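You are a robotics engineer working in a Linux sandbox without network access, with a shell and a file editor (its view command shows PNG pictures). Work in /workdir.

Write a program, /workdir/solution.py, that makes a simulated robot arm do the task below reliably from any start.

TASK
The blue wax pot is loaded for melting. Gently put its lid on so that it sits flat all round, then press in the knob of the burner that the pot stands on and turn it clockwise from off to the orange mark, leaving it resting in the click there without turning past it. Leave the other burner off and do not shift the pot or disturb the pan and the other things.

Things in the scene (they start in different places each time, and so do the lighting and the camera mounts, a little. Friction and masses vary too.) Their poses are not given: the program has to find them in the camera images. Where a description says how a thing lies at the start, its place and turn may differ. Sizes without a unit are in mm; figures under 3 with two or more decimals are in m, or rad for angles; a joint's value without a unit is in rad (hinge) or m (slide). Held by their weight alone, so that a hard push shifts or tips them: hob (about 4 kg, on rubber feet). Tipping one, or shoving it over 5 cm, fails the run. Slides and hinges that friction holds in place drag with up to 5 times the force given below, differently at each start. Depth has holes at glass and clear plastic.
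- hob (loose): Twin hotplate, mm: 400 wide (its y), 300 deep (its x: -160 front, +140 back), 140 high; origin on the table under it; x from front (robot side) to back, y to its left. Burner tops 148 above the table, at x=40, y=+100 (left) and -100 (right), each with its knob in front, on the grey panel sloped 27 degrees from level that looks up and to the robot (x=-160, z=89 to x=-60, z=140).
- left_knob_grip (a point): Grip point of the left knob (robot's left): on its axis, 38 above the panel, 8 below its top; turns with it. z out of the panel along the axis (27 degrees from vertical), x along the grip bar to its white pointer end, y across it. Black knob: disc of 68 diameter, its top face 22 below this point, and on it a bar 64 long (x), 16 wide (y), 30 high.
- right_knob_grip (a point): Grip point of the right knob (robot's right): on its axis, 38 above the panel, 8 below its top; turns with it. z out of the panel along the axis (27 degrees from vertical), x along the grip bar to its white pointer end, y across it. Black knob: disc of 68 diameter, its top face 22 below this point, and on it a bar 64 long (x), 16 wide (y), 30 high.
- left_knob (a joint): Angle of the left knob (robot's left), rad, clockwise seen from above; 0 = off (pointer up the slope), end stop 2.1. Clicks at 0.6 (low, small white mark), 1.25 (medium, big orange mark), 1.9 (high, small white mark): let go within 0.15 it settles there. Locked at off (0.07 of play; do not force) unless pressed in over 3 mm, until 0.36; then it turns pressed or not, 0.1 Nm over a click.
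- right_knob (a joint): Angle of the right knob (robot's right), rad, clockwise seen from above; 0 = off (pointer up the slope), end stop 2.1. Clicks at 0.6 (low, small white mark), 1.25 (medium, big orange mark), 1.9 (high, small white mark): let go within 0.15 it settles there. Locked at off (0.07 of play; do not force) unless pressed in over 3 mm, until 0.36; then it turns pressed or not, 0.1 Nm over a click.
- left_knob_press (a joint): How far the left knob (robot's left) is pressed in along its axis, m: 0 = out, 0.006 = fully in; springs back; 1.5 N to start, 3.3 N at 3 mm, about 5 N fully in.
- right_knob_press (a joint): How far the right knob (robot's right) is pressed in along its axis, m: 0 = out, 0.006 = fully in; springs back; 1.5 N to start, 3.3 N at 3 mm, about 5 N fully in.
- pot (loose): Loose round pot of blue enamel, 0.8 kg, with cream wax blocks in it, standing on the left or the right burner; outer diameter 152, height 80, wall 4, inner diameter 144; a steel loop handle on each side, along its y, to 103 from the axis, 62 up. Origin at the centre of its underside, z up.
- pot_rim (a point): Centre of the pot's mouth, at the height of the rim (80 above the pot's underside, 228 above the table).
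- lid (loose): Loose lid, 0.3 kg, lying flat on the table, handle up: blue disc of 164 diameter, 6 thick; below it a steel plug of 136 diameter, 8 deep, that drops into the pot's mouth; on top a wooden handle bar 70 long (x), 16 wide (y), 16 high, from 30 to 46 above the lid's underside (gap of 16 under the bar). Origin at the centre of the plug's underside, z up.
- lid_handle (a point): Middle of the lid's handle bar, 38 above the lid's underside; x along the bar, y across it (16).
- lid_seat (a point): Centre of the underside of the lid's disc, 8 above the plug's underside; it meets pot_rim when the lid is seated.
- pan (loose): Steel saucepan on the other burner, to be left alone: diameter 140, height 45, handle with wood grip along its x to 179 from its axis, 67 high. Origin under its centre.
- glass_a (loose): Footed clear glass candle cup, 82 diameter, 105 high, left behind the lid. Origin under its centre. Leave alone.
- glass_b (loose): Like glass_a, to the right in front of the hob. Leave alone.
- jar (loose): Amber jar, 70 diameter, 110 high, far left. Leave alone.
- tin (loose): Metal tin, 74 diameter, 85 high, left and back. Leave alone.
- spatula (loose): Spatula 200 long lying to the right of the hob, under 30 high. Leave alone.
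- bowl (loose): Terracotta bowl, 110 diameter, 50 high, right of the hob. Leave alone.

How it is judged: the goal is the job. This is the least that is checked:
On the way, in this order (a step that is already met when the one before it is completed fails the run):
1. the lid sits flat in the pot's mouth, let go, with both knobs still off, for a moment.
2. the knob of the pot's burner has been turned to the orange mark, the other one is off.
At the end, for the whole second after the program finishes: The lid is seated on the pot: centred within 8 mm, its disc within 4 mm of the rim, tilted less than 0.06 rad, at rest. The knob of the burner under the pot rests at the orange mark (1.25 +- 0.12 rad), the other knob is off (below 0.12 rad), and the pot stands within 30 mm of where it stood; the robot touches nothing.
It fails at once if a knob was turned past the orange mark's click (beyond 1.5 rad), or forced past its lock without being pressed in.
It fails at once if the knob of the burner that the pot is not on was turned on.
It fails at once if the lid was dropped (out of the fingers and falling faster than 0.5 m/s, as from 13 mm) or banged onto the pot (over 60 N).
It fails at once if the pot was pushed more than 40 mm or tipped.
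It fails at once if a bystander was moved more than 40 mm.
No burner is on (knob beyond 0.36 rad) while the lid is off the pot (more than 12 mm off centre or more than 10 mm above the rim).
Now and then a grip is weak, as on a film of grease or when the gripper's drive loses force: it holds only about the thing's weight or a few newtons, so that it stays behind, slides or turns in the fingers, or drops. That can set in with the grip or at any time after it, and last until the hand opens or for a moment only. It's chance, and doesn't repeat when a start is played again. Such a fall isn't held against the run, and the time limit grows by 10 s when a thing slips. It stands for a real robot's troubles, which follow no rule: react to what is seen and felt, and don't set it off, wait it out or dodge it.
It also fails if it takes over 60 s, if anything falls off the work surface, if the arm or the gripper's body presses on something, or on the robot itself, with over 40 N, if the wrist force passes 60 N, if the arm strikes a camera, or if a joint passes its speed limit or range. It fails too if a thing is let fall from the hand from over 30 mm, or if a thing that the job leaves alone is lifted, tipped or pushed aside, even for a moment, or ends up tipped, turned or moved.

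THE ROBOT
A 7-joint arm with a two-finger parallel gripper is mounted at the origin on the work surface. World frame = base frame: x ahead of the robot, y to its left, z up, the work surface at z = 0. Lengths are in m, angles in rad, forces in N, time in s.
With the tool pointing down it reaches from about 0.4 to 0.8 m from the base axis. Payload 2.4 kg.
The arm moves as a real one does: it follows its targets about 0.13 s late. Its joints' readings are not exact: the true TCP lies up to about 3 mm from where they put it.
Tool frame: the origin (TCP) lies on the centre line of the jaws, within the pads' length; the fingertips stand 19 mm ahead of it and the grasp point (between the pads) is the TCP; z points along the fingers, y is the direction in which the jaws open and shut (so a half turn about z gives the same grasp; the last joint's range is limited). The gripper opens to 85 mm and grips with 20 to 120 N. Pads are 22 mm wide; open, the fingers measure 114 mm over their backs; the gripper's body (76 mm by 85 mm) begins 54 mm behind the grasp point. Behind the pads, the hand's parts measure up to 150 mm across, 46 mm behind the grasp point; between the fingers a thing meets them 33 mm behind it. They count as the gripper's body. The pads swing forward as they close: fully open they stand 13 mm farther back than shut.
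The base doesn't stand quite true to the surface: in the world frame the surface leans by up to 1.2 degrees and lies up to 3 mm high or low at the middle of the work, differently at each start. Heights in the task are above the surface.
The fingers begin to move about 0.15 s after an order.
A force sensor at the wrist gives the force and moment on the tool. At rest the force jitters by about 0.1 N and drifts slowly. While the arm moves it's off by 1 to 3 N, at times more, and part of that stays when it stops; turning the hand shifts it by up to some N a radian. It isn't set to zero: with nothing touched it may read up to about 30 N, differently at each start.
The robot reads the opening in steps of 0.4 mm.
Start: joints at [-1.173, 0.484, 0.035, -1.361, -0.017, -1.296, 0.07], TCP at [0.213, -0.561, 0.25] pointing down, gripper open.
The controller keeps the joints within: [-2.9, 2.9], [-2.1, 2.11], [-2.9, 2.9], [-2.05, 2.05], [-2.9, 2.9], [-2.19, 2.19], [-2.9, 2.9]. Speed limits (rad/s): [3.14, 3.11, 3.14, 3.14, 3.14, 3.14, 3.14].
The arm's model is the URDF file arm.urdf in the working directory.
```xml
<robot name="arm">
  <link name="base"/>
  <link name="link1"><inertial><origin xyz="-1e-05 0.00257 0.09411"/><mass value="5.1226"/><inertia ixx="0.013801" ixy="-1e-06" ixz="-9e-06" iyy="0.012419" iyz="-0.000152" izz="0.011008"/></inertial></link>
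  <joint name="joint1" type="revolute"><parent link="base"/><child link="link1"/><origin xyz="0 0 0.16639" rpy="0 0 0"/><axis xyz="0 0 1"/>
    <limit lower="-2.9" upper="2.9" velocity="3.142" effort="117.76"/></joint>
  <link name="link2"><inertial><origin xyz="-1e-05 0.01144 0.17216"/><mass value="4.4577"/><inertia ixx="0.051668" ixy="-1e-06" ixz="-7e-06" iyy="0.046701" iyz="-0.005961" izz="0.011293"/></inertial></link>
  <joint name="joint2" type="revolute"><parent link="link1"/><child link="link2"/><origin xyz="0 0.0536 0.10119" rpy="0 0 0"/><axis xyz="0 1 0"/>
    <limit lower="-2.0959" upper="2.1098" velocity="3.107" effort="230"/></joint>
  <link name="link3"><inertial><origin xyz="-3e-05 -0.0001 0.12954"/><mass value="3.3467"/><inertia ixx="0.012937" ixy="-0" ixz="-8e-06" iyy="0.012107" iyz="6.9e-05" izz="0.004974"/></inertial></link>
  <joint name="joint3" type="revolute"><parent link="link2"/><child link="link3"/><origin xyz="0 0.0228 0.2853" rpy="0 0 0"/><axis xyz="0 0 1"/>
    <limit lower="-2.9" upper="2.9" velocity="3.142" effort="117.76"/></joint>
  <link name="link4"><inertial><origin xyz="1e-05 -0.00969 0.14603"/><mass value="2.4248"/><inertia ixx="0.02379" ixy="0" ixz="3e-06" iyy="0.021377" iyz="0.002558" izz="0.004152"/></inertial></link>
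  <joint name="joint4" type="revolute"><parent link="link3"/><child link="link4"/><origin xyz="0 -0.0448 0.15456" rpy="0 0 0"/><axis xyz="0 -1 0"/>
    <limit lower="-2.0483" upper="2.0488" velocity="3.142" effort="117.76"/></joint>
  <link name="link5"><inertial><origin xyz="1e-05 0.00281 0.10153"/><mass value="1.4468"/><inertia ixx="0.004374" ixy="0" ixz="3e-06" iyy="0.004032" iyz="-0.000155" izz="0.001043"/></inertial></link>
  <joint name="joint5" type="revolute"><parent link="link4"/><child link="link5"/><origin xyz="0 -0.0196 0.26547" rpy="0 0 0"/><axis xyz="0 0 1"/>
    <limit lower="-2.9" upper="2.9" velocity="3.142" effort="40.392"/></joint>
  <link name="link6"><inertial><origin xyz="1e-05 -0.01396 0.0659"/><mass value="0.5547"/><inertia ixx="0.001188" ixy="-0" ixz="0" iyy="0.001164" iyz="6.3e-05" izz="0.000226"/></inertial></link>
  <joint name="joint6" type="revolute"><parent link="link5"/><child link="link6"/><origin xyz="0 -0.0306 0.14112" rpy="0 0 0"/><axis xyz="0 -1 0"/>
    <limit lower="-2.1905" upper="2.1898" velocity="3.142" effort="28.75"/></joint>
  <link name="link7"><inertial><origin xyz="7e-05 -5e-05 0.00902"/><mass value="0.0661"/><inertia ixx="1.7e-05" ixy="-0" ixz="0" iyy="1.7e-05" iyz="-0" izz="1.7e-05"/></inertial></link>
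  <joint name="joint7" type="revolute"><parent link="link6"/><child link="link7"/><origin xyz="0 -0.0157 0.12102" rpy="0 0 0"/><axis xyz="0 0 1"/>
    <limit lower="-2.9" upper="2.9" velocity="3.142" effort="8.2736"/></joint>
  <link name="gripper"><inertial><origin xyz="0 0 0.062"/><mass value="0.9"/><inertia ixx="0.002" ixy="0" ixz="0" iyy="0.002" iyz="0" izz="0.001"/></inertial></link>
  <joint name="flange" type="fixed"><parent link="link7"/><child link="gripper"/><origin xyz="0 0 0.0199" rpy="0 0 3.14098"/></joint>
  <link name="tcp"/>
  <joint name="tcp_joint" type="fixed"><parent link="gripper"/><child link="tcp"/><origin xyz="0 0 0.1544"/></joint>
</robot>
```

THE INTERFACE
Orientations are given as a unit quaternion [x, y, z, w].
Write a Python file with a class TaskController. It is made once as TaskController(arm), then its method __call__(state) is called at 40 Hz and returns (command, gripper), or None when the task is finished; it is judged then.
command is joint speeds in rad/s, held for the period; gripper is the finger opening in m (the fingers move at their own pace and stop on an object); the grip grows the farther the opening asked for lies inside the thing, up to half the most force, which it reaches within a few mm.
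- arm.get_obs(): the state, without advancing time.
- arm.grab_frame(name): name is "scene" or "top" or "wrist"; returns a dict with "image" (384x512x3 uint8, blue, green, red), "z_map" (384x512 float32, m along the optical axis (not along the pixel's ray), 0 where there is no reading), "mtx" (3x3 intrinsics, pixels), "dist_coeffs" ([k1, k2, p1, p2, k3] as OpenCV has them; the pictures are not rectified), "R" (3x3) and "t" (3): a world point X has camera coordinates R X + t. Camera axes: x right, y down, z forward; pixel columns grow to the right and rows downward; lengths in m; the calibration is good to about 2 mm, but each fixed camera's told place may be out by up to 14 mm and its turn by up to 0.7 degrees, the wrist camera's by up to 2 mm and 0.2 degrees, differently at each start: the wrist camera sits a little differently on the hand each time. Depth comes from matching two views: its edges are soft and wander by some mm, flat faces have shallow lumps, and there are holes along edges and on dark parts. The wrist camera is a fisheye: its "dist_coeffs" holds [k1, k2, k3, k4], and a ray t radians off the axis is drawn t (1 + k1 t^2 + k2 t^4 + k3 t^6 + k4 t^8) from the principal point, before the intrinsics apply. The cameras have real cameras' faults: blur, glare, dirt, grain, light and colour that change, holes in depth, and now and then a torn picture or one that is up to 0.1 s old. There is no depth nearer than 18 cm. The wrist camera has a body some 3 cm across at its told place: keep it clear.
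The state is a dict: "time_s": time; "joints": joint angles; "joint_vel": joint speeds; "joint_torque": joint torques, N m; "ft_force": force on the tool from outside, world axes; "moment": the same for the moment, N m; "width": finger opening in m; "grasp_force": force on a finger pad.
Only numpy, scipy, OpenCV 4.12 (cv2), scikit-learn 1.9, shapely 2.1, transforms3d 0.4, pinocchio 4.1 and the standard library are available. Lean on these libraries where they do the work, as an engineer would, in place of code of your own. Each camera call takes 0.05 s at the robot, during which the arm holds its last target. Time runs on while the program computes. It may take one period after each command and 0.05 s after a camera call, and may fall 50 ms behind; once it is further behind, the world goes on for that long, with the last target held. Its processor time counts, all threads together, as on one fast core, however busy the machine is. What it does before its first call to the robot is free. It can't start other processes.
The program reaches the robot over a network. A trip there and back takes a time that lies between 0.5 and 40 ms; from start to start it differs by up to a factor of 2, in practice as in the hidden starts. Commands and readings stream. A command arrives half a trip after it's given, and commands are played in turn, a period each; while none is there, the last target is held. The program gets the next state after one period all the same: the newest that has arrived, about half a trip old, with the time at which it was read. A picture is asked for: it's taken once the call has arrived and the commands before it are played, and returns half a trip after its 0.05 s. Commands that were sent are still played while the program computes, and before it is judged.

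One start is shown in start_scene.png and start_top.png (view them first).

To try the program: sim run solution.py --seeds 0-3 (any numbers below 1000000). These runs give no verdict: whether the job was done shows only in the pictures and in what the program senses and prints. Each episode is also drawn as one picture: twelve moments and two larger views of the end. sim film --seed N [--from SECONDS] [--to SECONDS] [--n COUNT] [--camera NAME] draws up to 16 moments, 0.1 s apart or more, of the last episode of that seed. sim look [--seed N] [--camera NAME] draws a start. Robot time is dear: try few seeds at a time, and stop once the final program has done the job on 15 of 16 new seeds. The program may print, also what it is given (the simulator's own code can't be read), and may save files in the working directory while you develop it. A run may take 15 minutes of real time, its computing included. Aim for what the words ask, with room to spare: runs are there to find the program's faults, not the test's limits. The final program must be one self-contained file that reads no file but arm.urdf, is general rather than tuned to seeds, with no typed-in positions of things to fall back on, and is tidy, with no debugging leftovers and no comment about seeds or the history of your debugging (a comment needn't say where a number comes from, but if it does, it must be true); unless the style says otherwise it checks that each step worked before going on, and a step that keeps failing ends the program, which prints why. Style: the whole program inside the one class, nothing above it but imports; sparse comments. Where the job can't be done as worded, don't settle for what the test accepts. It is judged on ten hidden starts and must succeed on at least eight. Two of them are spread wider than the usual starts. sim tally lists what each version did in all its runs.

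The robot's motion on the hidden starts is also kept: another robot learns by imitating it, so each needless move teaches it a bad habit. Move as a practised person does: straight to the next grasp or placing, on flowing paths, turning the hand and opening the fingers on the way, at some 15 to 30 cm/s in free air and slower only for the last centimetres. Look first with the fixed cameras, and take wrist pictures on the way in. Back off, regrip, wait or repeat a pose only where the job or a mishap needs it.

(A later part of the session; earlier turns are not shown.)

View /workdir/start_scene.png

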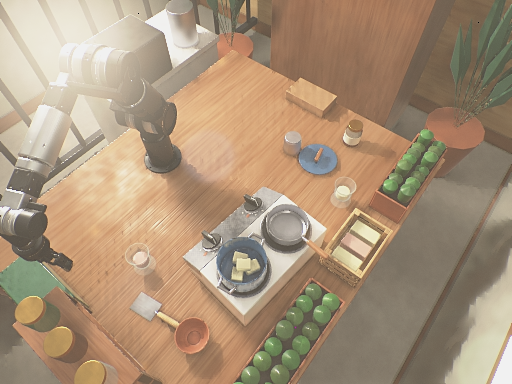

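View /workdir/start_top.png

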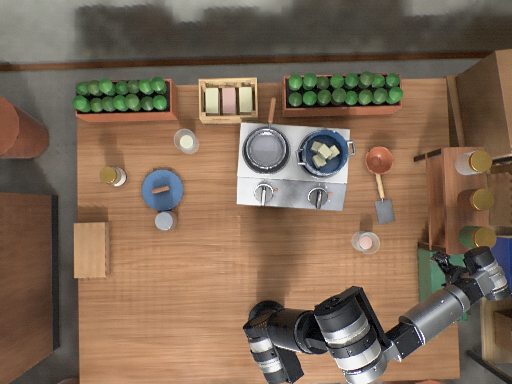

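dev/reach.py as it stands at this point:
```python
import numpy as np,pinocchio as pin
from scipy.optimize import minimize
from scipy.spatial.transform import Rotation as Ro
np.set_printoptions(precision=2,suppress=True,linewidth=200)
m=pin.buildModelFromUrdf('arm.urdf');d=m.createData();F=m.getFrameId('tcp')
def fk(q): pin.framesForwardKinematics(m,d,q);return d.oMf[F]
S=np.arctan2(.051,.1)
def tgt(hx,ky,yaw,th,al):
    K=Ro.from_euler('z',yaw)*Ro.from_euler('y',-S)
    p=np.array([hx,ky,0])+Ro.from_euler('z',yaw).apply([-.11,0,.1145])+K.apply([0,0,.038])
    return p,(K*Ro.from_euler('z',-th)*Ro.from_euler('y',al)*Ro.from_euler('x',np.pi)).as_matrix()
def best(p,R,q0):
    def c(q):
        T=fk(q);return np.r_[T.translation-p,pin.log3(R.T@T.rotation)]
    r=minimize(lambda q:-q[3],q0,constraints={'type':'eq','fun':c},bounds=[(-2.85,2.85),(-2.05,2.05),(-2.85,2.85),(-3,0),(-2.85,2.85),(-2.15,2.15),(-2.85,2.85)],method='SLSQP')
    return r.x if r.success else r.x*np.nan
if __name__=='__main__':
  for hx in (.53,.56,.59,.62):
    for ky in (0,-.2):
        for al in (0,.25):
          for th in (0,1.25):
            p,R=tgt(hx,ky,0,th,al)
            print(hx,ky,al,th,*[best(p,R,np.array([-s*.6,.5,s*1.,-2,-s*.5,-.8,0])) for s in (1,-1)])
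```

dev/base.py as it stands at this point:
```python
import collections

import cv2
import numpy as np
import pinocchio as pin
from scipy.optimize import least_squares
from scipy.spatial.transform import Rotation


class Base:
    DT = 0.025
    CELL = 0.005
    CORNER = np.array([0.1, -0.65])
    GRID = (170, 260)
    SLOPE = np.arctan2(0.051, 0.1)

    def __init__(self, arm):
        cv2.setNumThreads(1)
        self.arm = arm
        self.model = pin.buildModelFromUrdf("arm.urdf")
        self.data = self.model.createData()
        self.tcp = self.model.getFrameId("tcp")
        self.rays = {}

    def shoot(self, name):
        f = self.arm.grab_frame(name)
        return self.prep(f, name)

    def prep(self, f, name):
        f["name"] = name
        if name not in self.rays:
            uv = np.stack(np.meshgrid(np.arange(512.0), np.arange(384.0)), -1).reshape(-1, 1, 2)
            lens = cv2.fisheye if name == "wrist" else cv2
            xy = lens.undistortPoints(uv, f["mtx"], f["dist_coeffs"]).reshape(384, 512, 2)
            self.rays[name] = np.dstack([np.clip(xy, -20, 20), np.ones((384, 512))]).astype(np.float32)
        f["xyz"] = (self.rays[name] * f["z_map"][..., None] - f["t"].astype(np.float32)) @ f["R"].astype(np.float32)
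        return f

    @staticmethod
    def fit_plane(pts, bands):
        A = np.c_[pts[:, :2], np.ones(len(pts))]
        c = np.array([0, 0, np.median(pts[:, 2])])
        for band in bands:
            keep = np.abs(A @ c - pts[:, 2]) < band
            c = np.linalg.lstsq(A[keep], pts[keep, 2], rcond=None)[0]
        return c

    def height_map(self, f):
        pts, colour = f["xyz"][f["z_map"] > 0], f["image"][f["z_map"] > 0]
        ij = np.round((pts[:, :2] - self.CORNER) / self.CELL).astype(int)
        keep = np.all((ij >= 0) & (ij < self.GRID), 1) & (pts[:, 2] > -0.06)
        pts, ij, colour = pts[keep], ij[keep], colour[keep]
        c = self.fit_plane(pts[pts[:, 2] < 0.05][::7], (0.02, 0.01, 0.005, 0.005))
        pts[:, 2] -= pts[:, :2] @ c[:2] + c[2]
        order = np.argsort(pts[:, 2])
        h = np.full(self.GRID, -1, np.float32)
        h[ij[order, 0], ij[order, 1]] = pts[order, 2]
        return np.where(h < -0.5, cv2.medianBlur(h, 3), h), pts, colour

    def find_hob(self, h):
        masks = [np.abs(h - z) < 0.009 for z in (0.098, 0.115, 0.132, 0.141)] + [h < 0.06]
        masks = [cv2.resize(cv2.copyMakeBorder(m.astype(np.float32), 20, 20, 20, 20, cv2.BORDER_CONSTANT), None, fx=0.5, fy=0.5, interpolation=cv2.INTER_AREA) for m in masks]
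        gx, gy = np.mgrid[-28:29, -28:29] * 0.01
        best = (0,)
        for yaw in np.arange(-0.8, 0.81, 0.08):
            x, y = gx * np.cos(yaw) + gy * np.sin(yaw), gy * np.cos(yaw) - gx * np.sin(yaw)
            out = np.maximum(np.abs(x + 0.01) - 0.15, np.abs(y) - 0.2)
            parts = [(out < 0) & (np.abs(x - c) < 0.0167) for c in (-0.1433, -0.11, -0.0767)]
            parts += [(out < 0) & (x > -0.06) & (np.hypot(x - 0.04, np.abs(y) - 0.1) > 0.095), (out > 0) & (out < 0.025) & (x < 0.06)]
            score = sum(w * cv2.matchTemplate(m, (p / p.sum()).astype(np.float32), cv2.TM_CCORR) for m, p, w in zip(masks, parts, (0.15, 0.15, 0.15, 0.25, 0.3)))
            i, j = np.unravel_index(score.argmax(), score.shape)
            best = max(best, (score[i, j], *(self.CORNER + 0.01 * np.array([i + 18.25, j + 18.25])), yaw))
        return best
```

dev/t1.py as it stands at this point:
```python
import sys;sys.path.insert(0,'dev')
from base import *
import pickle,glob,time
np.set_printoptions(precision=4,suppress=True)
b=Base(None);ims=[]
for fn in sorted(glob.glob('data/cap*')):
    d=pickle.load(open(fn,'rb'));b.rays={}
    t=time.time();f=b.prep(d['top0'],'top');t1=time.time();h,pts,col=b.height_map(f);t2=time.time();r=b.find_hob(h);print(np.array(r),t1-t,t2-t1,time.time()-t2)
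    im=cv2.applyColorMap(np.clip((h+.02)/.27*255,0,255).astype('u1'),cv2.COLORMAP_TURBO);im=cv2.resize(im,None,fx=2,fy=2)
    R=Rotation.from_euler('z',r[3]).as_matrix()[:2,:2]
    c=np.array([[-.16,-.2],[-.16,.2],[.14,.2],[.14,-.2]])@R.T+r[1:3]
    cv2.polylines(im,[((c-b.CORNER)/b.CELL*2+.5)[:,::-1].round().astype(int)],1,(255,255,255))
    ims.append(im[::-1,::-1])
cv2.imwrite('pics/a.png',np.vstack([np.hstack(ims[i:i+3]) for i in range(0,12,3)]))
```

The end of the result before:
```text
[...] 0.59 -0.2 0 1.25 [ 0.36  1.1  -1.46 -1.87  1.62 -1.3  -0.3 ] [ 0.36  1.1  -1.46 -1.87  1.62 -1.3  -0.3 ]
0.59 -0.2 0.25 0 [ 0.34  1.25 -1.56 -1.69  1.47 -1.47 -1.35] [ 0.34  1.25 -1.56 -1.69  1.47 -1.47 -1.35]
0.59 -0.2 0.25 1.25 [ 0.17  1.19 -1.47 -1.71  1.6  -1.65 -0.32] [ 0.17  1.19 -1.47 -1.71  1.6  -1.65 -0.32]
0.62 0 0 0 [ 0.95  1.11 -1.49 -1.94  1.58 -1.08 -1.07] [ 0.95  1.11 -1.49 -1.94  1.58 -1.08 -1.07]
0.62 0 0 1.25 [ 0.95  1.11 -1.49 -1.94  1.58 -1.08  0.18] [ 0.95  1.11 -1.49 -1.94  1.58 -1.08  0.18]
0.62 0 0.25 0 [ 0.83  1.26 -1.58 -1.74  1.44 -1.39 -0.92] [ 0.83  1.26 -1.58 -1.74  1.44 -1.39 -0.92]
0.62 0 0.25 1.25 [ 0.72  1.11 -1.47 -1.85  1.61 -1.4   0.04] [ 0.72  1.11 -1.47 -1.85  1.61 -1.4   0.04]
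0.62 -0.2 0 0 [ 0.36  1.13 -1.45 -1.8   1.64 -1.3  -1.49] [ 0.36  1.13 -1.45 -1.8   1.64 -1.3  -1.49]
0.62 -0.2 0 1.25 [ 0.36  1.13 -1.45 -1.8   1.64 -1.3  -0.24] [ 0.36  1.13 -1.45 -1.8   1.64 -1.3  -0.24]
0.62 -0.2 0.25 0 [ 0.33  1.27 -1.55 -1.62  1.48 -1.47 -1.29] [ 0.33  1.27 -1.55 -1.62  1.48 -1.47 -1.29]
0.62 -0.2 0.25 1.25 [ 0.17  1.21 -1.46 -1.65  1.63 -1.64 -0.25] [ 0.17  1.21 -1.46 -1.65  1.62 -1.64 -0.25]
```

```bash
cd /workdir; cat > dev/reach2.py <<'E'
import sys;sys.path.insert(0,'dev')
from reach import *
def at(p,R,q3):
    q=np.array([np.arctan2(p[1],p[0])-.7*q3,.5,q3,-2,-q3,-.9,0])
    for i in range(40):
        T=fk(q);e=np.r_[p-T.translation,pin.log3(R@T.rotation.T)]
        J=pin.computeFrameJacobian(m,d,q,F,pin.LOCAL_WORLD_ALIGNED);J[:,2]=0
        q=q+np.clip(J.T@np.linalg.solve(J@J.T+1e-4*np.eye(6),e),-.3,.3)
    return q if np.abs(e).max()<1e-4 else q*np.nan
for hx in (.50,.53,.56,.59):
  for ky in (.15,.07,0,-.1,-.25):
    print(hx,ky,*[np.array([min(at(*tgt(hx,ky,0,th,al),q3)[3] for th in (0,.6,1.25)) for al in (0,.15,.3,.45,.6)]) for q3 in (0,-.5,-1,-1.5)])
for q3 in (0,-.5,-1,-1.25,-1.5):print(at(*tgt(.56,0,0,0,.3),q3),at(*tgt(.56,0,0,1.25,.3),q3),at(np.array([.6,0,.3]),np.diag([1.,-1,-1]),q3),at(np.array([.47,.3,.04]),np.diag([1.,-1,-1]),q3))
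E
python dev/reach2.py
```

```text
0.5 0.15 [-2.46 -2.43 -2.35 -2.3  -2.25] [-2.38 -2.34 -2.26 -2.21 -2.16] [-2.26 -2.22 -2.17 -2.14 -2.1 ] [-2.13 -2.13 -2.13 -2.11 -2.08]
0.5 0.07 [-2.52 -2.43 -2.35 -2.29 -2.23] [-2.45 -2.35 -2.26 -2.2  -2.14] [-2.36 -2.26 -2.19 -2.13 -2.07] [-2.2  -2.18 -2.15 -2.1  -2.05]
0.5 0 [-2.51 -2.39 -2.31 -2.24 -2.17] [-2.44 -2.32 -2.23 -2.15 -2.08] [-2.37 -2.23 -2.15 -2.08 -2.01] [-2.22 -2.18 -2.12 -2.06 -1.98]
0.5 -0.1 [-2.4  -2.31 -2.22 -2.12 -2.04] [-2.31 -2.22 -2.12 -2.03 -1.94] [-2.23 -2.13 -2.05 -1.96 -1.87] [-2.17 -2.1  -2.02 -1.93 -1.85]
0.5 -0.25 [-2.17 -2.11 -2.03 -1.95 -1.86] [-2.07 -2.   -1.93 -1.84 -1.75] [-1.99 -1.92 -1.84 -1.75 -1.66] [-1.97 -1.88 -1.79 -1.7  -1.61]
0.53 0.15 [-2.4  -2.35 -2.28 -2.23 -2.18] [-2.3  -2.25 -2.18 -2.13 -2.09] [-2.16 -2.13 -2.09 -2.06 -2.02] [-2.06 -2.07 -2.06 -2.04 -2.  ]
0.53 0.07 [-2.45 -2.36 -2.28 -2.22 -2.16] [-2.37 -2.27 -2.19 -2.13 -2.07] [-2.23 -2.16 -2.11 -2.06 -2.  ] [-2.13 -2.11 -2.08 -2.03 -1.98]
0.53 0 [-2.44 -2.33 -2.25 -2.18 -2.1 ] [-2.35 -2.24 -2.16 -2.08 -2.01] [-2.23 -2.15 -2.08 -2.01 -1.94] [-2.15 -2.11 -2.05 -1.99 -1.92]
0.53 -0.1 [-2.34 -2.25 -2.15 -2.06 -1.97] [-2.24 -2.15 -2.06 -1.97 -1.88] [-2.15 -2.07 -1.98 -1.9  -1.81] [-2.11 -2.03 -1.95 -1.87 -1.78]
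0.53 -0.25 [-2.12 -2.05 -1.97 -1.88 -1.78] [-2.02 -1.95 -1.86 -1.77 -1.68] [-1.94 -1.86 -1.77 -1.68 -1.58] [-1.91 -1.82 -1.73 -1.63 -1.53]
0.56 0.15 [-2.33 -2.28 -2.21 -2.15 -2.11] [-2.23 -2.17 -2.11 -2.06 -2.01] [-2.08 -2.05 -2.02 -1.99 -1.95] [-2.   -2.   -1.99 -1.96 -1.93]
0.56 0.07 [-2.38 -2.29 -2.21 -2.15 -2.08] [-2.28 -2.18 -2.11 -2.05 -1.99] [-2.13 -2.08 -2.04 -1.98 -1.92] [-2.06 -2.04 -2.01 -1.96 -1.9 ]
0.56 0 [-2.37 -2.26 -2.18 -2.11 -2.03] [-2.26 -2.16 -2.09 -2.01 -1.94] [-2.13 -2.07 -2.01 -1.94 -1.87] [-2.08 -2.04 -1.98 -1.92 -1.85]
0.56 -0.1 [-2.27 -2.18 -2.09 -2.   -1.91] [-2.17 -2.08 -1.99 -1.9  -1.81] [-2.08 -2.   -1.92 -1.83 -1.74] [-2.04 -1.97 -1.89 -1.81 -1.72]
0.56 -0.25 [-2.06 -1.99 -1.9  -1.81 -1.71] [-1.96 -1.88 -1.79 -1.7  -1.6 ] [-1.88 -1.8  -1.7  -1.6  -1.5 ] [-1.86 -1.76 -1.66 -1.56 -1.46]
0.59 0.15 [-2.26 -2.21 -2.13 -2.08 -2.03] [-2.15 -2.08 -2.03 -1.98 -1.94] [-1.99 -1.97 -1.95 -1.91 -1.87] [-1.93 -1.93 -1.92 -1.89 -1.85]
0.59 0.07 [-2.31 -2.21 -2.14 -2.07 -2.01] [-2.19 -2.1  -2.04 -1.98 -1.92] [-2.05 -2.   -1.96 -1.91 -1.85] [-1.99 -1.97 -1.93 -1.88 -1.83]
0.59 0 [-2.29 -2.19 -2.11 -2.03 -1.96] [-2.17 -2.08 -2.01 -1.94 -1.86] [-2.05 -2.   -1.94 -1.87 -1.8 ] [-2.01 -1.96 -1.91 -1.84 -1.77]
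0.59 -0.1 [-2.21 -2.11 -2.02 -1.93 -1.84] [-2.1  -2.01 -1.92 -1.83 -1.74] [-2.   -1.93 -1.85 -1.76 -1.67] [-1.97 -1.9  -1.82 -1.74 -1.65]
0.59 -0.25 [-2.01 -1.93 -1.84 -1.73 -1.62] [-1.9  -1.82 -1.72 -1.62 -1.51] [-1.82 -1.73 -1.63 -1.53 -1.42] [-1.8  -1.7  -1.59 -1.48 -1.37]
[ 0.09  0.16  0.   -2.11 -0.02 -0.7   0.11] [-0.17  0.12  0.   -2.18  0.63 -0.61  0.53] [ 0.06  0.47  0.   -1.27  0.   -1.41  0.06] [ 0.63  0.65  0.   -1.7  -0.   -0.8   0.63]
[ 0.53  0.29 -0.5  -2.01  0.19 -0.71 -0.07] [ 0.28  0.24 -0.5  -2.09  0.79 -0.68  0.4 ] [ 0.34  0.6  -0.5  -1.16  0.28 -1.44 -0.12] [ 0.96  0.81 -0.5  -1.57  0.47 -0.88  0.29]
[ 0.87  0.56 -1.   -1.91  0.66 -0.83 -0.45] [ 0.64  0.5  -1.   -2.01  1.13 -0.88  0.17] [ 0.51  0.82 -1.   -1.08  0.67 -1.54 -0.33] [ 1.17  1.11 -1.   -1.47  0.99 -1.12 -0.03]
[ 0.94  0.8  -1.25 -1.88  0.97 -1.   -0.7 ] [ 0.74  0.74 -1.25 -1.99  1.35 -1.12  0.03] [ 0.53  0.96 -1.25 -1.05  0.89 -1.63 -0.44] [ 1.22  1.3  -1.25 -1.45  1.25 -1.3  -0.14]
[ 0.93  1.11 -1.5  -1.86  1.28 -1.27 -0.91] [ 0.73  1.08 -1.5  -1.98  1.59 -1.47 -0.07] [ 0.52  1.1  -1.5  -1.03  1.13 -1.75 -0.53] [ 1.22  1.51 -1.5  -1.44  1.5  -1.51 -0.22]
```

```bash
cd /workdir; python - <<'E'
s=open('dev/base.py').read()
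s=s.replace("from scipy.optimize","from scipy.interpolate import BSpline\nfrom scipy.optimize")
s+='''
    def find_lid(self, h):
        gx, gy = np.mgrid[-20:21, -20:21] * self.CELL
        r = np.hypot(gx, gy)
        k = lambda m: (m / m.sum()).astype(np.float32)
        disc, ring = k((r > 0.045) & (r < 0.075)), k((r > 0.088) & (r < 0.1))
        flat = (np.abs(h - 0.014) < 0.006).astype(np.float32)
        bar = ((h > 0.026) & (h < 0.056)).astype(np.float32)
        score = cv2.filter2D(flat, -1, disc - 0.5 * ring) + 0.5 * cv2.filter2D(bar, -1, k(r < 0.03))
        i, j = np.unravel_index(score.argmax(), score.shape)
        xy = self.CORNER + self.CELL * np.array([i, j])
        p = self.CORNER + self.CELL * np.argwhere(bar > 0)
        p = p[np.linalg.norm(p - xy, axis=1) < 0.05]
        a = np.linalg.eigh(np.cov(p.T))[1][:, 1]
        return score[i, j], xy, np.arctan(a[1] / a[0])

    @staticmethod
    def turn(pose):
        c, s = np.cos(pose[5]), np.sin(pose[5])
        return pin.exp3(np.array([pose[3], pose[4], 0.0])) @ np.array([[c, s, 0], [s, -c, 0], [0, 0, -1]])

    def fk(self, q):
        pin.framesForwardKinematics(self.model, self.data, q)
        return self.data.oMf[self.tcp].translation.copy(), self.data.oMf[self.tcp].rotation.copy()

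    def ik(self, pose, q, rounds=3):
        q, R = q.copy(), self.turn(pose)
        q[2] = pose[6]
        for _ in range(rounds):
            p, Rq = self.fk(q)
            e = np.concatenate([pose[:3] - p, pin.log3(R @ Rq.T)])
            J = pin.computeFrameJacobian(self.model, self.data, q, self.tcp, pin.LOCAL_WORLD_ALIGNED)
            J[:, 2] = 0
            q += np.clip(J.T @ np.linalg.solve(J @ J.T + 1e-5 * np.eye(6), e), -0.4, 0.4)
        return q

    def step(self, pose):
        self.pose = pose.copy()
        v = (self.ik(pose, self.q) - self.q) / self.DT
        v /= max(1, np.abs(v).max() / 2.2)
        self.q = self.q + v * self.DT
        self.log.append((self.state, self.q.copy(), pose.copy()))
        yield v, self.grip

    def glide(self, pts, speed, each=None):
        ctrl = np.array([self.pose, *pts]); n = len(ctrl); k = min(2, n - 1)
        knots = np.r_[[0] * k, np.linspace(0, 1, n - k + 1), [1] * k]
        path = BSpline(knots, ctrl, k)(np.linspace(0, 1, 200))
        s = np.r_[0, np.cumsum(np.linalg.norm(np.diff(path, axis=0) * [1, 1, 1, .2, .2, .15, .2], axis=1))]
        v = x = 0; i = 0
        while x < s[-1]:
            v = min(v + 0.7 * self.DT, speed, np.sqrt(2 * 0.4 * (s[-1] - x)) + 0.003)
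            x += v * self.DT
            yield from self.step(np.array([np.interp(x, s, c) for c in path.T]))
            i += 1
            if each and i % each == 0: self.snap()
'''
open('dev/base.py','w').write(s)
open('dev/fly.py','w').write(s.replace('class Base','class TaskController')+'''
    def snap(self):
        t = self.state['time_s']
        f = self.arm.grab_frame('wrist'); f['tag'] = self.tag; f['t0'] = t; f['obs'] = self.arm.get_obs(); self.frames.append(f)

    def rest(self, n):
        for _ in range(n): yield from self.step(self.pose)

    def job(self):
        self.q = self.state['joints'].copy(); self.grip = 0.085; self.log = []; self.frames = []
        p, R = self.fk(self.q)
        self.pose = np.r_[p, 0, 0, np.arctan2(R[1, 0], R[0, 0]), self.q[2]]
        top = self.shoot('top'); h, pts, col = self.height_map(top)
        _, hx, hy, yaw = self.find_hob(h); sc, lid, ly = self.find_lid(h)
        Rz = Rotation.from_euler('z', yaw).as_matrix(); o = np.array([hx, hy, 0])
        side = max((1, -1), key=lambda s: np.sum((pts[:, 2] > .2) & (np.linalg.norm(pts[:, :2] - (o + Rz @ [.04, .1 * s, 0])[:2], axis=1) < .09)))
        pot = o + Rz @ [.04, .1 * side, .228]; knob = o + Rz @ [-.127, .1 * side, .148]
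        print(hx, hy, yaw, sc, lid, ly, side)
        self.tag = 'in'; self.grip = 0.045
        yield from self.glide([[hx - .14, -.25, .33, 0, 0, -.3, 0], [*(lid + [0, -.04]), .33, 0, 0, ly, 0], [*lid, .2, 0, 0, ly, 0], [*lid, .09, 0, 0, ly, 0]], .3, 12)
        yield from self.rest(16); self.tag = 'lid'; self.snap()
        self.tag = 'carry'
        yield from self.glide([[*lid, .2, 0, 0, ly, -.2], [*lid, .35, 0, 0, ly*.7, -.4], [*pot[:2], .35, 0, 0, yaw, -1], [*pot[:2], .29, 0, 0, yaw, -1]], .25, 12)
        yield from self.rest(16); self.tag = 'pot'; self.snap()
        t = Rz @ [0, -.12, 0]; self.tag = 'toknob'
        yield from self.glide([[*pot[:2], .35, 0, 0, yaw, -1.1], [*(knob + [-.02, 0, .19]), *t[:2], yaw, -1.4], [*(knob + [-.006, 0, .06]), *t[:2], yaw, -1.4]], .2, 10)
        yield from self.rest(16); self.tag = 'knob'; self.snap()
        import pickle, time
        pickle.dump(dict(frames=self.frames, log=self.log, hob=(hx, hy, yaw), lid=(lid, ly), side=side, top=top), open(f'/workdir/data/fly{time.time():.2f}.pkl', 'wb'))

    def __call__(self, state):
        self.state = state
        if not hasattr(self, 'run'): self.run = self.job()
        return next(self.run, None)
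''')
E
sim run dev/fly.py --seeds 0-2
cat > dev/v2.py <<'E'
import numpy as np,pickle,glob,cv2,sys
d=pickle.load(open(sorted(glob.glob('data/fly*'))[int(sys.argv[1])],'rb'))
fr=d['frames'];print([(i,f['tag']) for i,f in enumerate(fr)])
ims=[f['image'] for f in fr[3::2]][:12]
cv2.imwrite('pics/a.png',np.vstack([np.hstack(ims[i:i+4]) for i in range(0,len(ims)//4*4,4)]))
E
python dev/v2.py 0
```

View /workdir/pics/a.png

```text
seed 0: ran (14.48 s, 0.08 s of it while the program computed)
  peaks (forces smoothed over 0.04 s; joint_speed as a share of its limit): {'wrist_N': 1.71, 'joint_speed': 0.22}
  printed:
    0.6025 -0.02749999999999997 -0.16000000000000036 1.0382148 [0.525 0.315] -0.06278386313952115 -1
seed 1: ran (15.56 s, 0.42 s of it while the program computed)
  peaks (forces smoothed over 0.04 s; joint_speed as a share of its limit): {'wrist_N': 1.81, 'joint_speed': 0.22}
  printed:
    0.6025 -0.10750000000000004 0.07999999999999952 0.9916636 [0.46  0.355] -0.5204006760097623 -1
seed 2: ran (13.42 s, 0.28 s of it while the program computed)
  peaks (forces smoothed over 0.04 s; joint_speed as a share of its limit): {'wrist_N': 1.74, 'joint_speed': 0.22}
  printed:
    0.5825 -0.11750000000000005 -0.16000000000000036 0.9502789 [0.505 0.215] -0.022999740241908522 1
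seed 0 drawn, picture: /workdir/pics/film_15_0.png
seed 1 drawn, picture: /workdir/pics/film_15_1.png
seed 2 drawn, picture: /workdir/pics/film_15_2.png
3 run
[(0, 'in'), (1, 'in'), (2, 'in'), (3, 'in'), (4, 'in'), (5, 'in'), (6, 'in'), (7, 'in'), (8, 'in'), (9, 'in'), (10, 'in'), (11, 'in'), (12, 'in'), (13, 'lid'), (14, 'carry'), (15, 'carry'), (16, 'carry'), (17, 'carry'), (18, 'carry'), (19, 'carry'), (20, 'carry'), (21, 'carry'), (22, 'pot'), (23, 'toknob'), (24, 'toknob'), (25, 'toknob'), (26, 'toknob'), (27, 'toknob'), (28, 'toknob'), (29, 'toknob'), (30, 'knob')]
```

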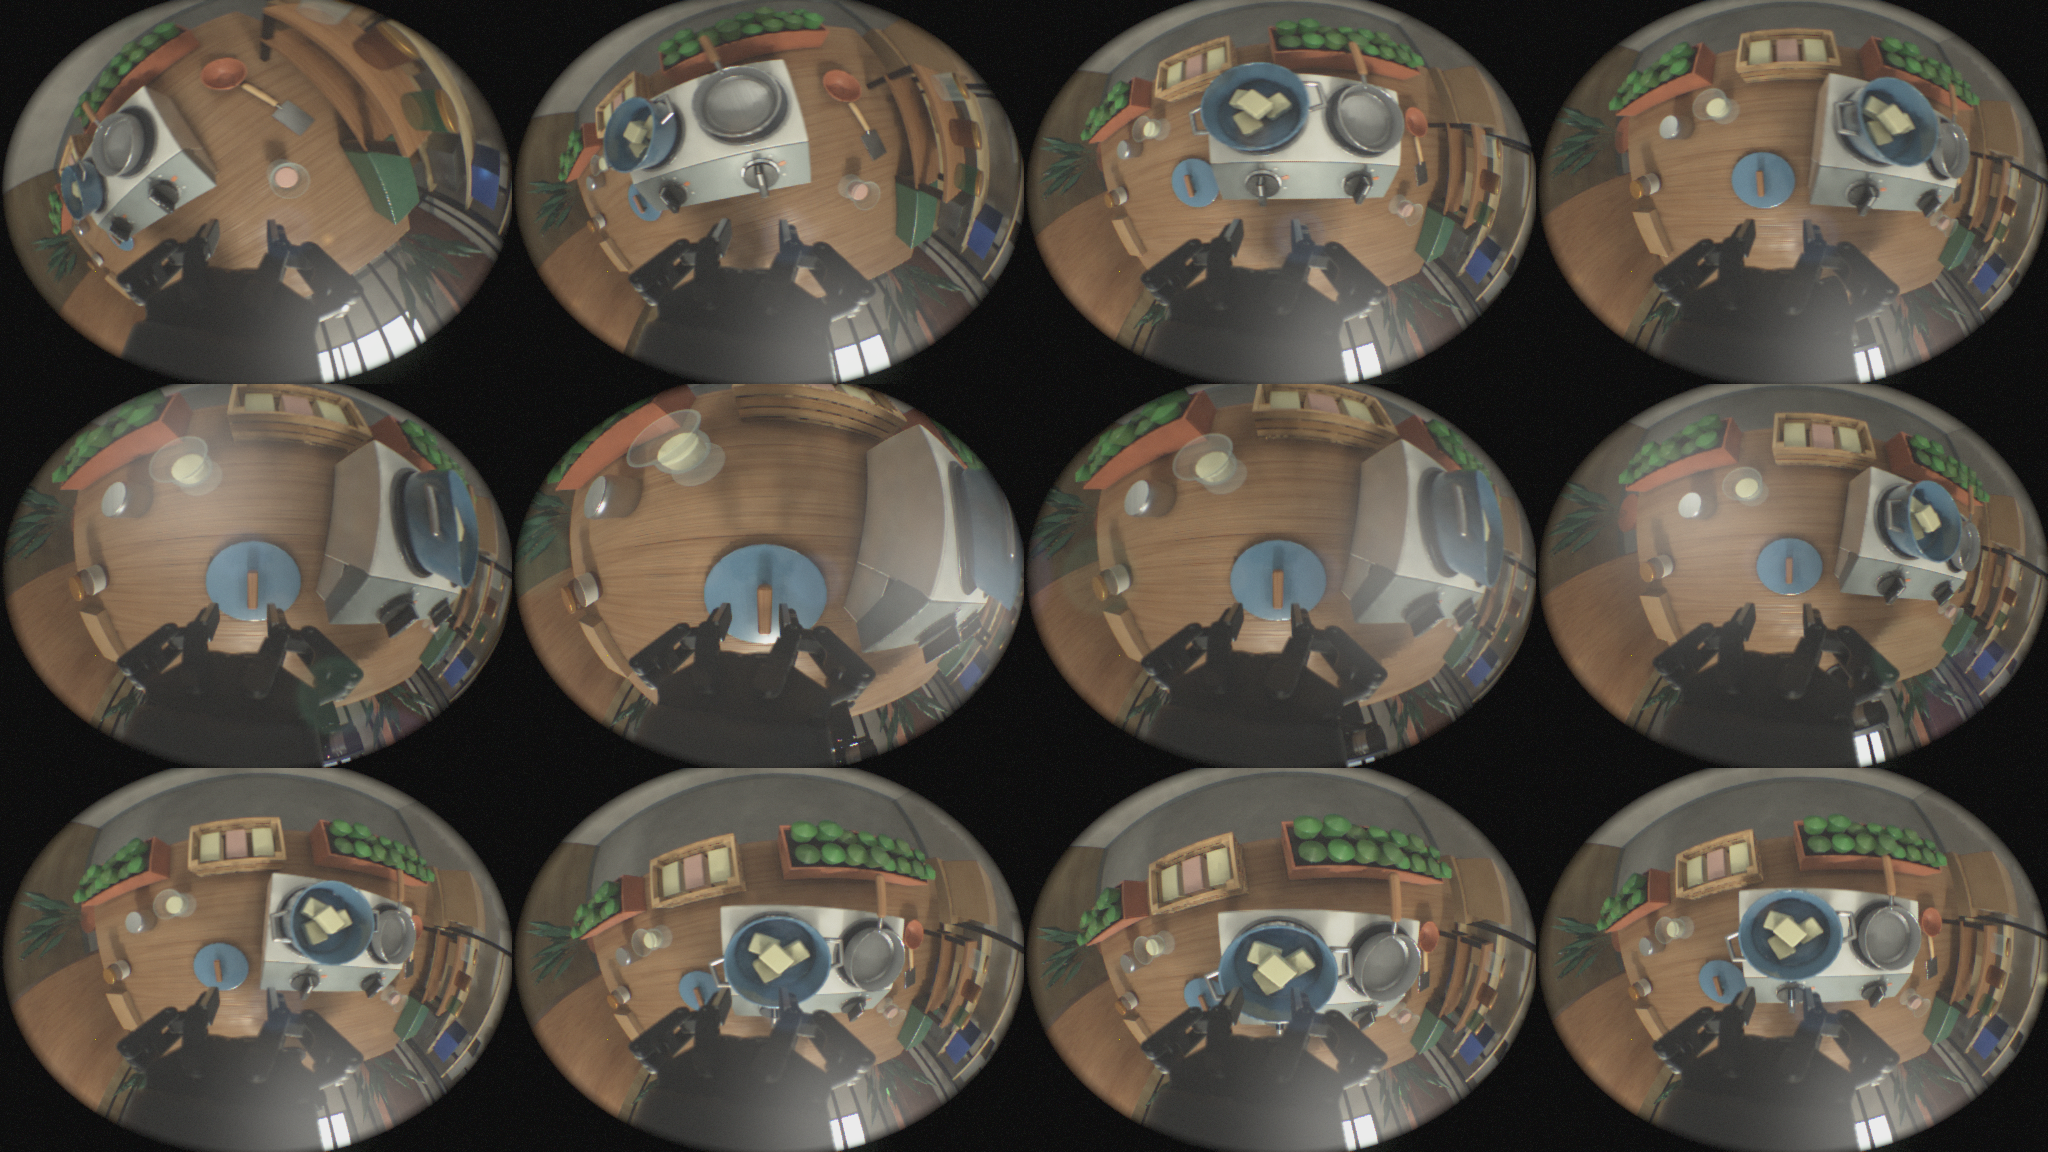

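```bash
cd /workdir; cat > dev/v3.py <<'E'
import sys;sys.path.insert(0,'dev')
from base import *
import pickle,glob
np.set_printoptions(precision=4,suppress=True,linewidth=200)
rows=[]
for fn in sorted(glob.glob('data/fly*')):
    d=pickle.load(open(fn,'rb'));b=Base(None);fr=d['frames']
    il=[i for i,f in enumerate(fr) if f['tag']=='lid'][0];ip=[i for i,f in enumerate(fr) if f['tag']=='pot'][0]
    r=[];r2=[]
    for i,lo,hi in ((il-3,-.01,.06),(ip-2,.13,.24),(-4,.08,.18),(-3,.08,.18)):
        f=b.prep(fr[i],'wrist');h=cv2.applyColorMap(np.clip((f['xyz'][...,2]-lo)/(hi-lo)*255,0,255).astype('u1'),cv2.COLORMAP_TURBO);h[f['z_map']==0]=0
        r.append(f['image'][130:250,176:336]);r2.append(h[130:250,176:336])
    rows+=[np.hstack(r),np.hstack(r2)]
    L=d['log'];t=np.array([l[0]['time_s'] for l in L]);P=np.array([b.fk(l[0]['joints'])[0] for l in L]);C=np.array([l[2][:3] for l in L])
    print('speed',(np.linalg.norm(np.diff(P,axis=0),axis=1)/np.maximum(np.diff(t),1e-3))[30:75].round(2));print('dt',np.diff(t)[30:75])
    print('steady',L[-1][0]['joints']-L[-1][1],P[-1]-C[-1]);print(np.array([l[0]['ft_force'] for l in L])[::40].T.round(1))
    for f in fr[4:8]:
        c=-f['R'].T@f['t'];p,R=b.fk(f['obs']['joints']);print(f['t0'],f['obs']['time_s'],R.T@(c-p))
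    print([round(l[0]['width'],4) for l in L[:30]])
cv2.imwrite('pics/a.png',cv2.resize(np.vstack(rows),None,fx=2.6,fy=2.6,interpolation=cv2.INTER_CUBIC))
E
python dev/v3.py
```

View /workdir/pics/a.png

```text
speed [0.21 0.24 0.26 0.27 0.28 0.29 0.28 0.23 0.18 0.16 0.17 0.2  0.22 0.24 0.26 0.27 0.28 0.29 0.28 0.21 0.16 0.15 0.17 0.19 0.22 0.24 0.26 0.27 0.28 0.29 0.29 0.23 0.18 0.17 0.18 0.2  0.23 0.25 0.26
 0.28 0.28 0.29 0.28 0.21 0.16]
dt [0.025  0.025  0.025  0.025  0.025  0.025  0.0833 0.025  0.025  0.025  0.025  0.025  0.025  0.025  0.025  0.025  0.025  0.025  0.0917 0.025  0.025  0.025  0.025  0.025  0.025  0.025  0.025  0.025
 0.025  0.025  0.0833 0.025  0.025  0.025  0.025  0.025  0.025  0.025  0.025  0.025  0.025  0.025  0.0917 0.025  0.025 ]
steady [ 0.0001 -0.0009 -0.0003  0.0005 -0.0002 -0.0001 -0.    ] [0.0002 0.     0.0005]
[[-0.2  0.   0.5 -0.  -0.5  0.8  0.   0.8 -1.3 -0.8]
 [-1.9 -1.9 -1.6 -1.1 -2.2 -2.1 -1.9 -1.7 -2.4 -1.9]
 [-7.6 -9.  -8.9 -6.5 -8.1 -8.  -7.2 -8.  -7.3 -7.8]]
2.1 2.1583 [ 0.0792  0.044  -0.1193]
2.4583 2.525 [ 0.0788  0.033  -0.1219]
2.825 2.8917 [ 0.0786  0.0327 -0.1216]
3.1917 3.25 [ 0.0795  0.0297 -0.1232]
[0.0855, 0.0855, 0.0855, 0.0855, 0.0855, 0.0855, 0.0855, 0.0839, 0.0808, 0.0778, 0.0743, 0.0708, 0.0674, 0.0543, 0.0504, 0.0466, 0.0454, 0.045, 0.045, 0.045, 0.045, 0.045, 0.045, 0.045, 0.045, 0.045, 0.045, 0.045, 0.045, 0.045]
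speed [0.21 0.24 0.26 0.27 0.28 0.29 0.28 0.23 0.18 0.17 0.18 0.2  0.22 0.24 0.26 0.28 0.28 0.29 0.28 0.21 0.16 0.15 0.17 0.19 0.22 0.24 0.26 0.27 0.28 0.29 0.28 0.21 0.16 0.16 0.17 0.2  0.22 0.24 0.26
 0.28 0.28 0.29 0.29 0.23 0.18]
dt [0.025  0.025  0.025  0.025  0.025  0.025  0.0833 0.025  0.025  0.025  0.025  0.025  0.025  0.025  0.025  0.025  0.025  0.025  0.0917 0.025  0.025  0.025  0.025  0.025  0.025  0.025  0.025  0.025
 0.025  0.025  0.0917 0.025  0.025  0.025  0.025  0.025  0.025  0.025  0.025  0.025  0.025  0.025  0.0833 0.025  0.025 ]
steady [ 0.0001 -0.0019 -0.0003  0.0005 -0.0002 -0.0001 -0.    ] [0.0003 0.     0.0008]
[[  2.8   1.2   0.8   1.6   1.8   1.9   2.7   1.9   2.2   1.3   2. ]
 [  5.3   5.1   4.1   4.4   4.3   5.7   4.1   5.9   4.9   5.3   6.3]
 [ -8.8  -9.2  -9.1  -8.9  -9.1  -9.8  -7.3  -9.2  -8.6  -8.9 -10.1]]
1.9 1.9667 [ 0.0799  0.0331 -0.1208]
2.2667 2.325 [ 0.0795  0.0303 -0.122 ]
2.625 2.6917 [ 0.0791  0.0327 -0.1214]
2.9917 3.0583 [ 0.0798  0.0323 -0.1227]
[0.0855, 0.0855, 0.0855, 0.0855, 0.0855, 0.0855, 0.0855, 0.0839, 0.0808, 0.0778, 0.0743, 0.0708, 0.0674, 0.0543, 0.0504, 0.0466, 0.0454, 0.045, 0.045, 0.045, 0.045, 0.045, 0.045, 0.045, 0.045, 0.045, 0.045, 0.045, 0.045, 0.045]
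speed [0.21 0.24 0.26 0.27 0.28 0.29 0.28 0.21 0.16 0.15 0.16 0.19 0.22 0.24 0.26 0.28 0.29 0.29 0.28 0.21 0.16 0.15 0.17 0.19 0.22 0.25 0.26 0.28 0.29 0.29 0.29 0.21 0.16 0.16 0.17 0.2  0.22 0.25 0.27
 0.28 0.29 0.29 0.29 0.21 0.16]
dt [0.025  0.025  0.025  0.025  0.025  0.025  0.0916 0.025  0.025  0.025  0.025  0.025  0.025  0.025  0.025  0.025  0.025  0.025  0.0917 0.025  0.025  0.025  0.025  0.025  0.025  0.025  0.025  0.025
 0.025  0.025  0.0917 0.025  0.025  0.025  0.025  0.025  0.025  0.025  0.025  0.025  0.025  0.025  0.0916 0.025  0.025 ]
steady [ 0.0004 -0.0005 -0.0001  0.0004 -0.0001 -0.     -0.    ] [0.0002 0.0002 0.0003]
[[ 0.7  0.3  0.3  1.   0.5  1.2  0.6  0.7  0.8  1.1  2.5  1.7]
 [-5.2 -5.3 -5.  -5.1 -6.1 -4.8 -5.3 -5.1 -3.8 -4.6 -4.1 -5. ]
 [-2.3 -2.2 -2.  -2.2 -2.1 -3.3 -1.5 -2.7 -0.9 -2.2 -1.  -2.7]]
2.25 2.3167 [ 0.0819  0.0327 -0.1208]
2.6167 2.6833 [ 0.0821  0.0323 -0.1213]
2.9833 3.05 [ 0.0835  0.0316 -0.1224]
3.35 3.4167 [ 0.0855  0.0304 -0.1222]
[0.0855, 0.0855, 0.0855, 0.0855, 0.0855, 0.0855, 0.0855, 0.0839, 0.0808, 0.0778, 0.0743, 0.0708, 0.0674, 0.0543, 0.0504, 0.0466, 0.0454, 0.045, 0.045, 0.045, 0.045, 0.045, 0.045, 0.045, 0.045, 0.045, 0.045, 0.045, 0.045, 0.045]
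```

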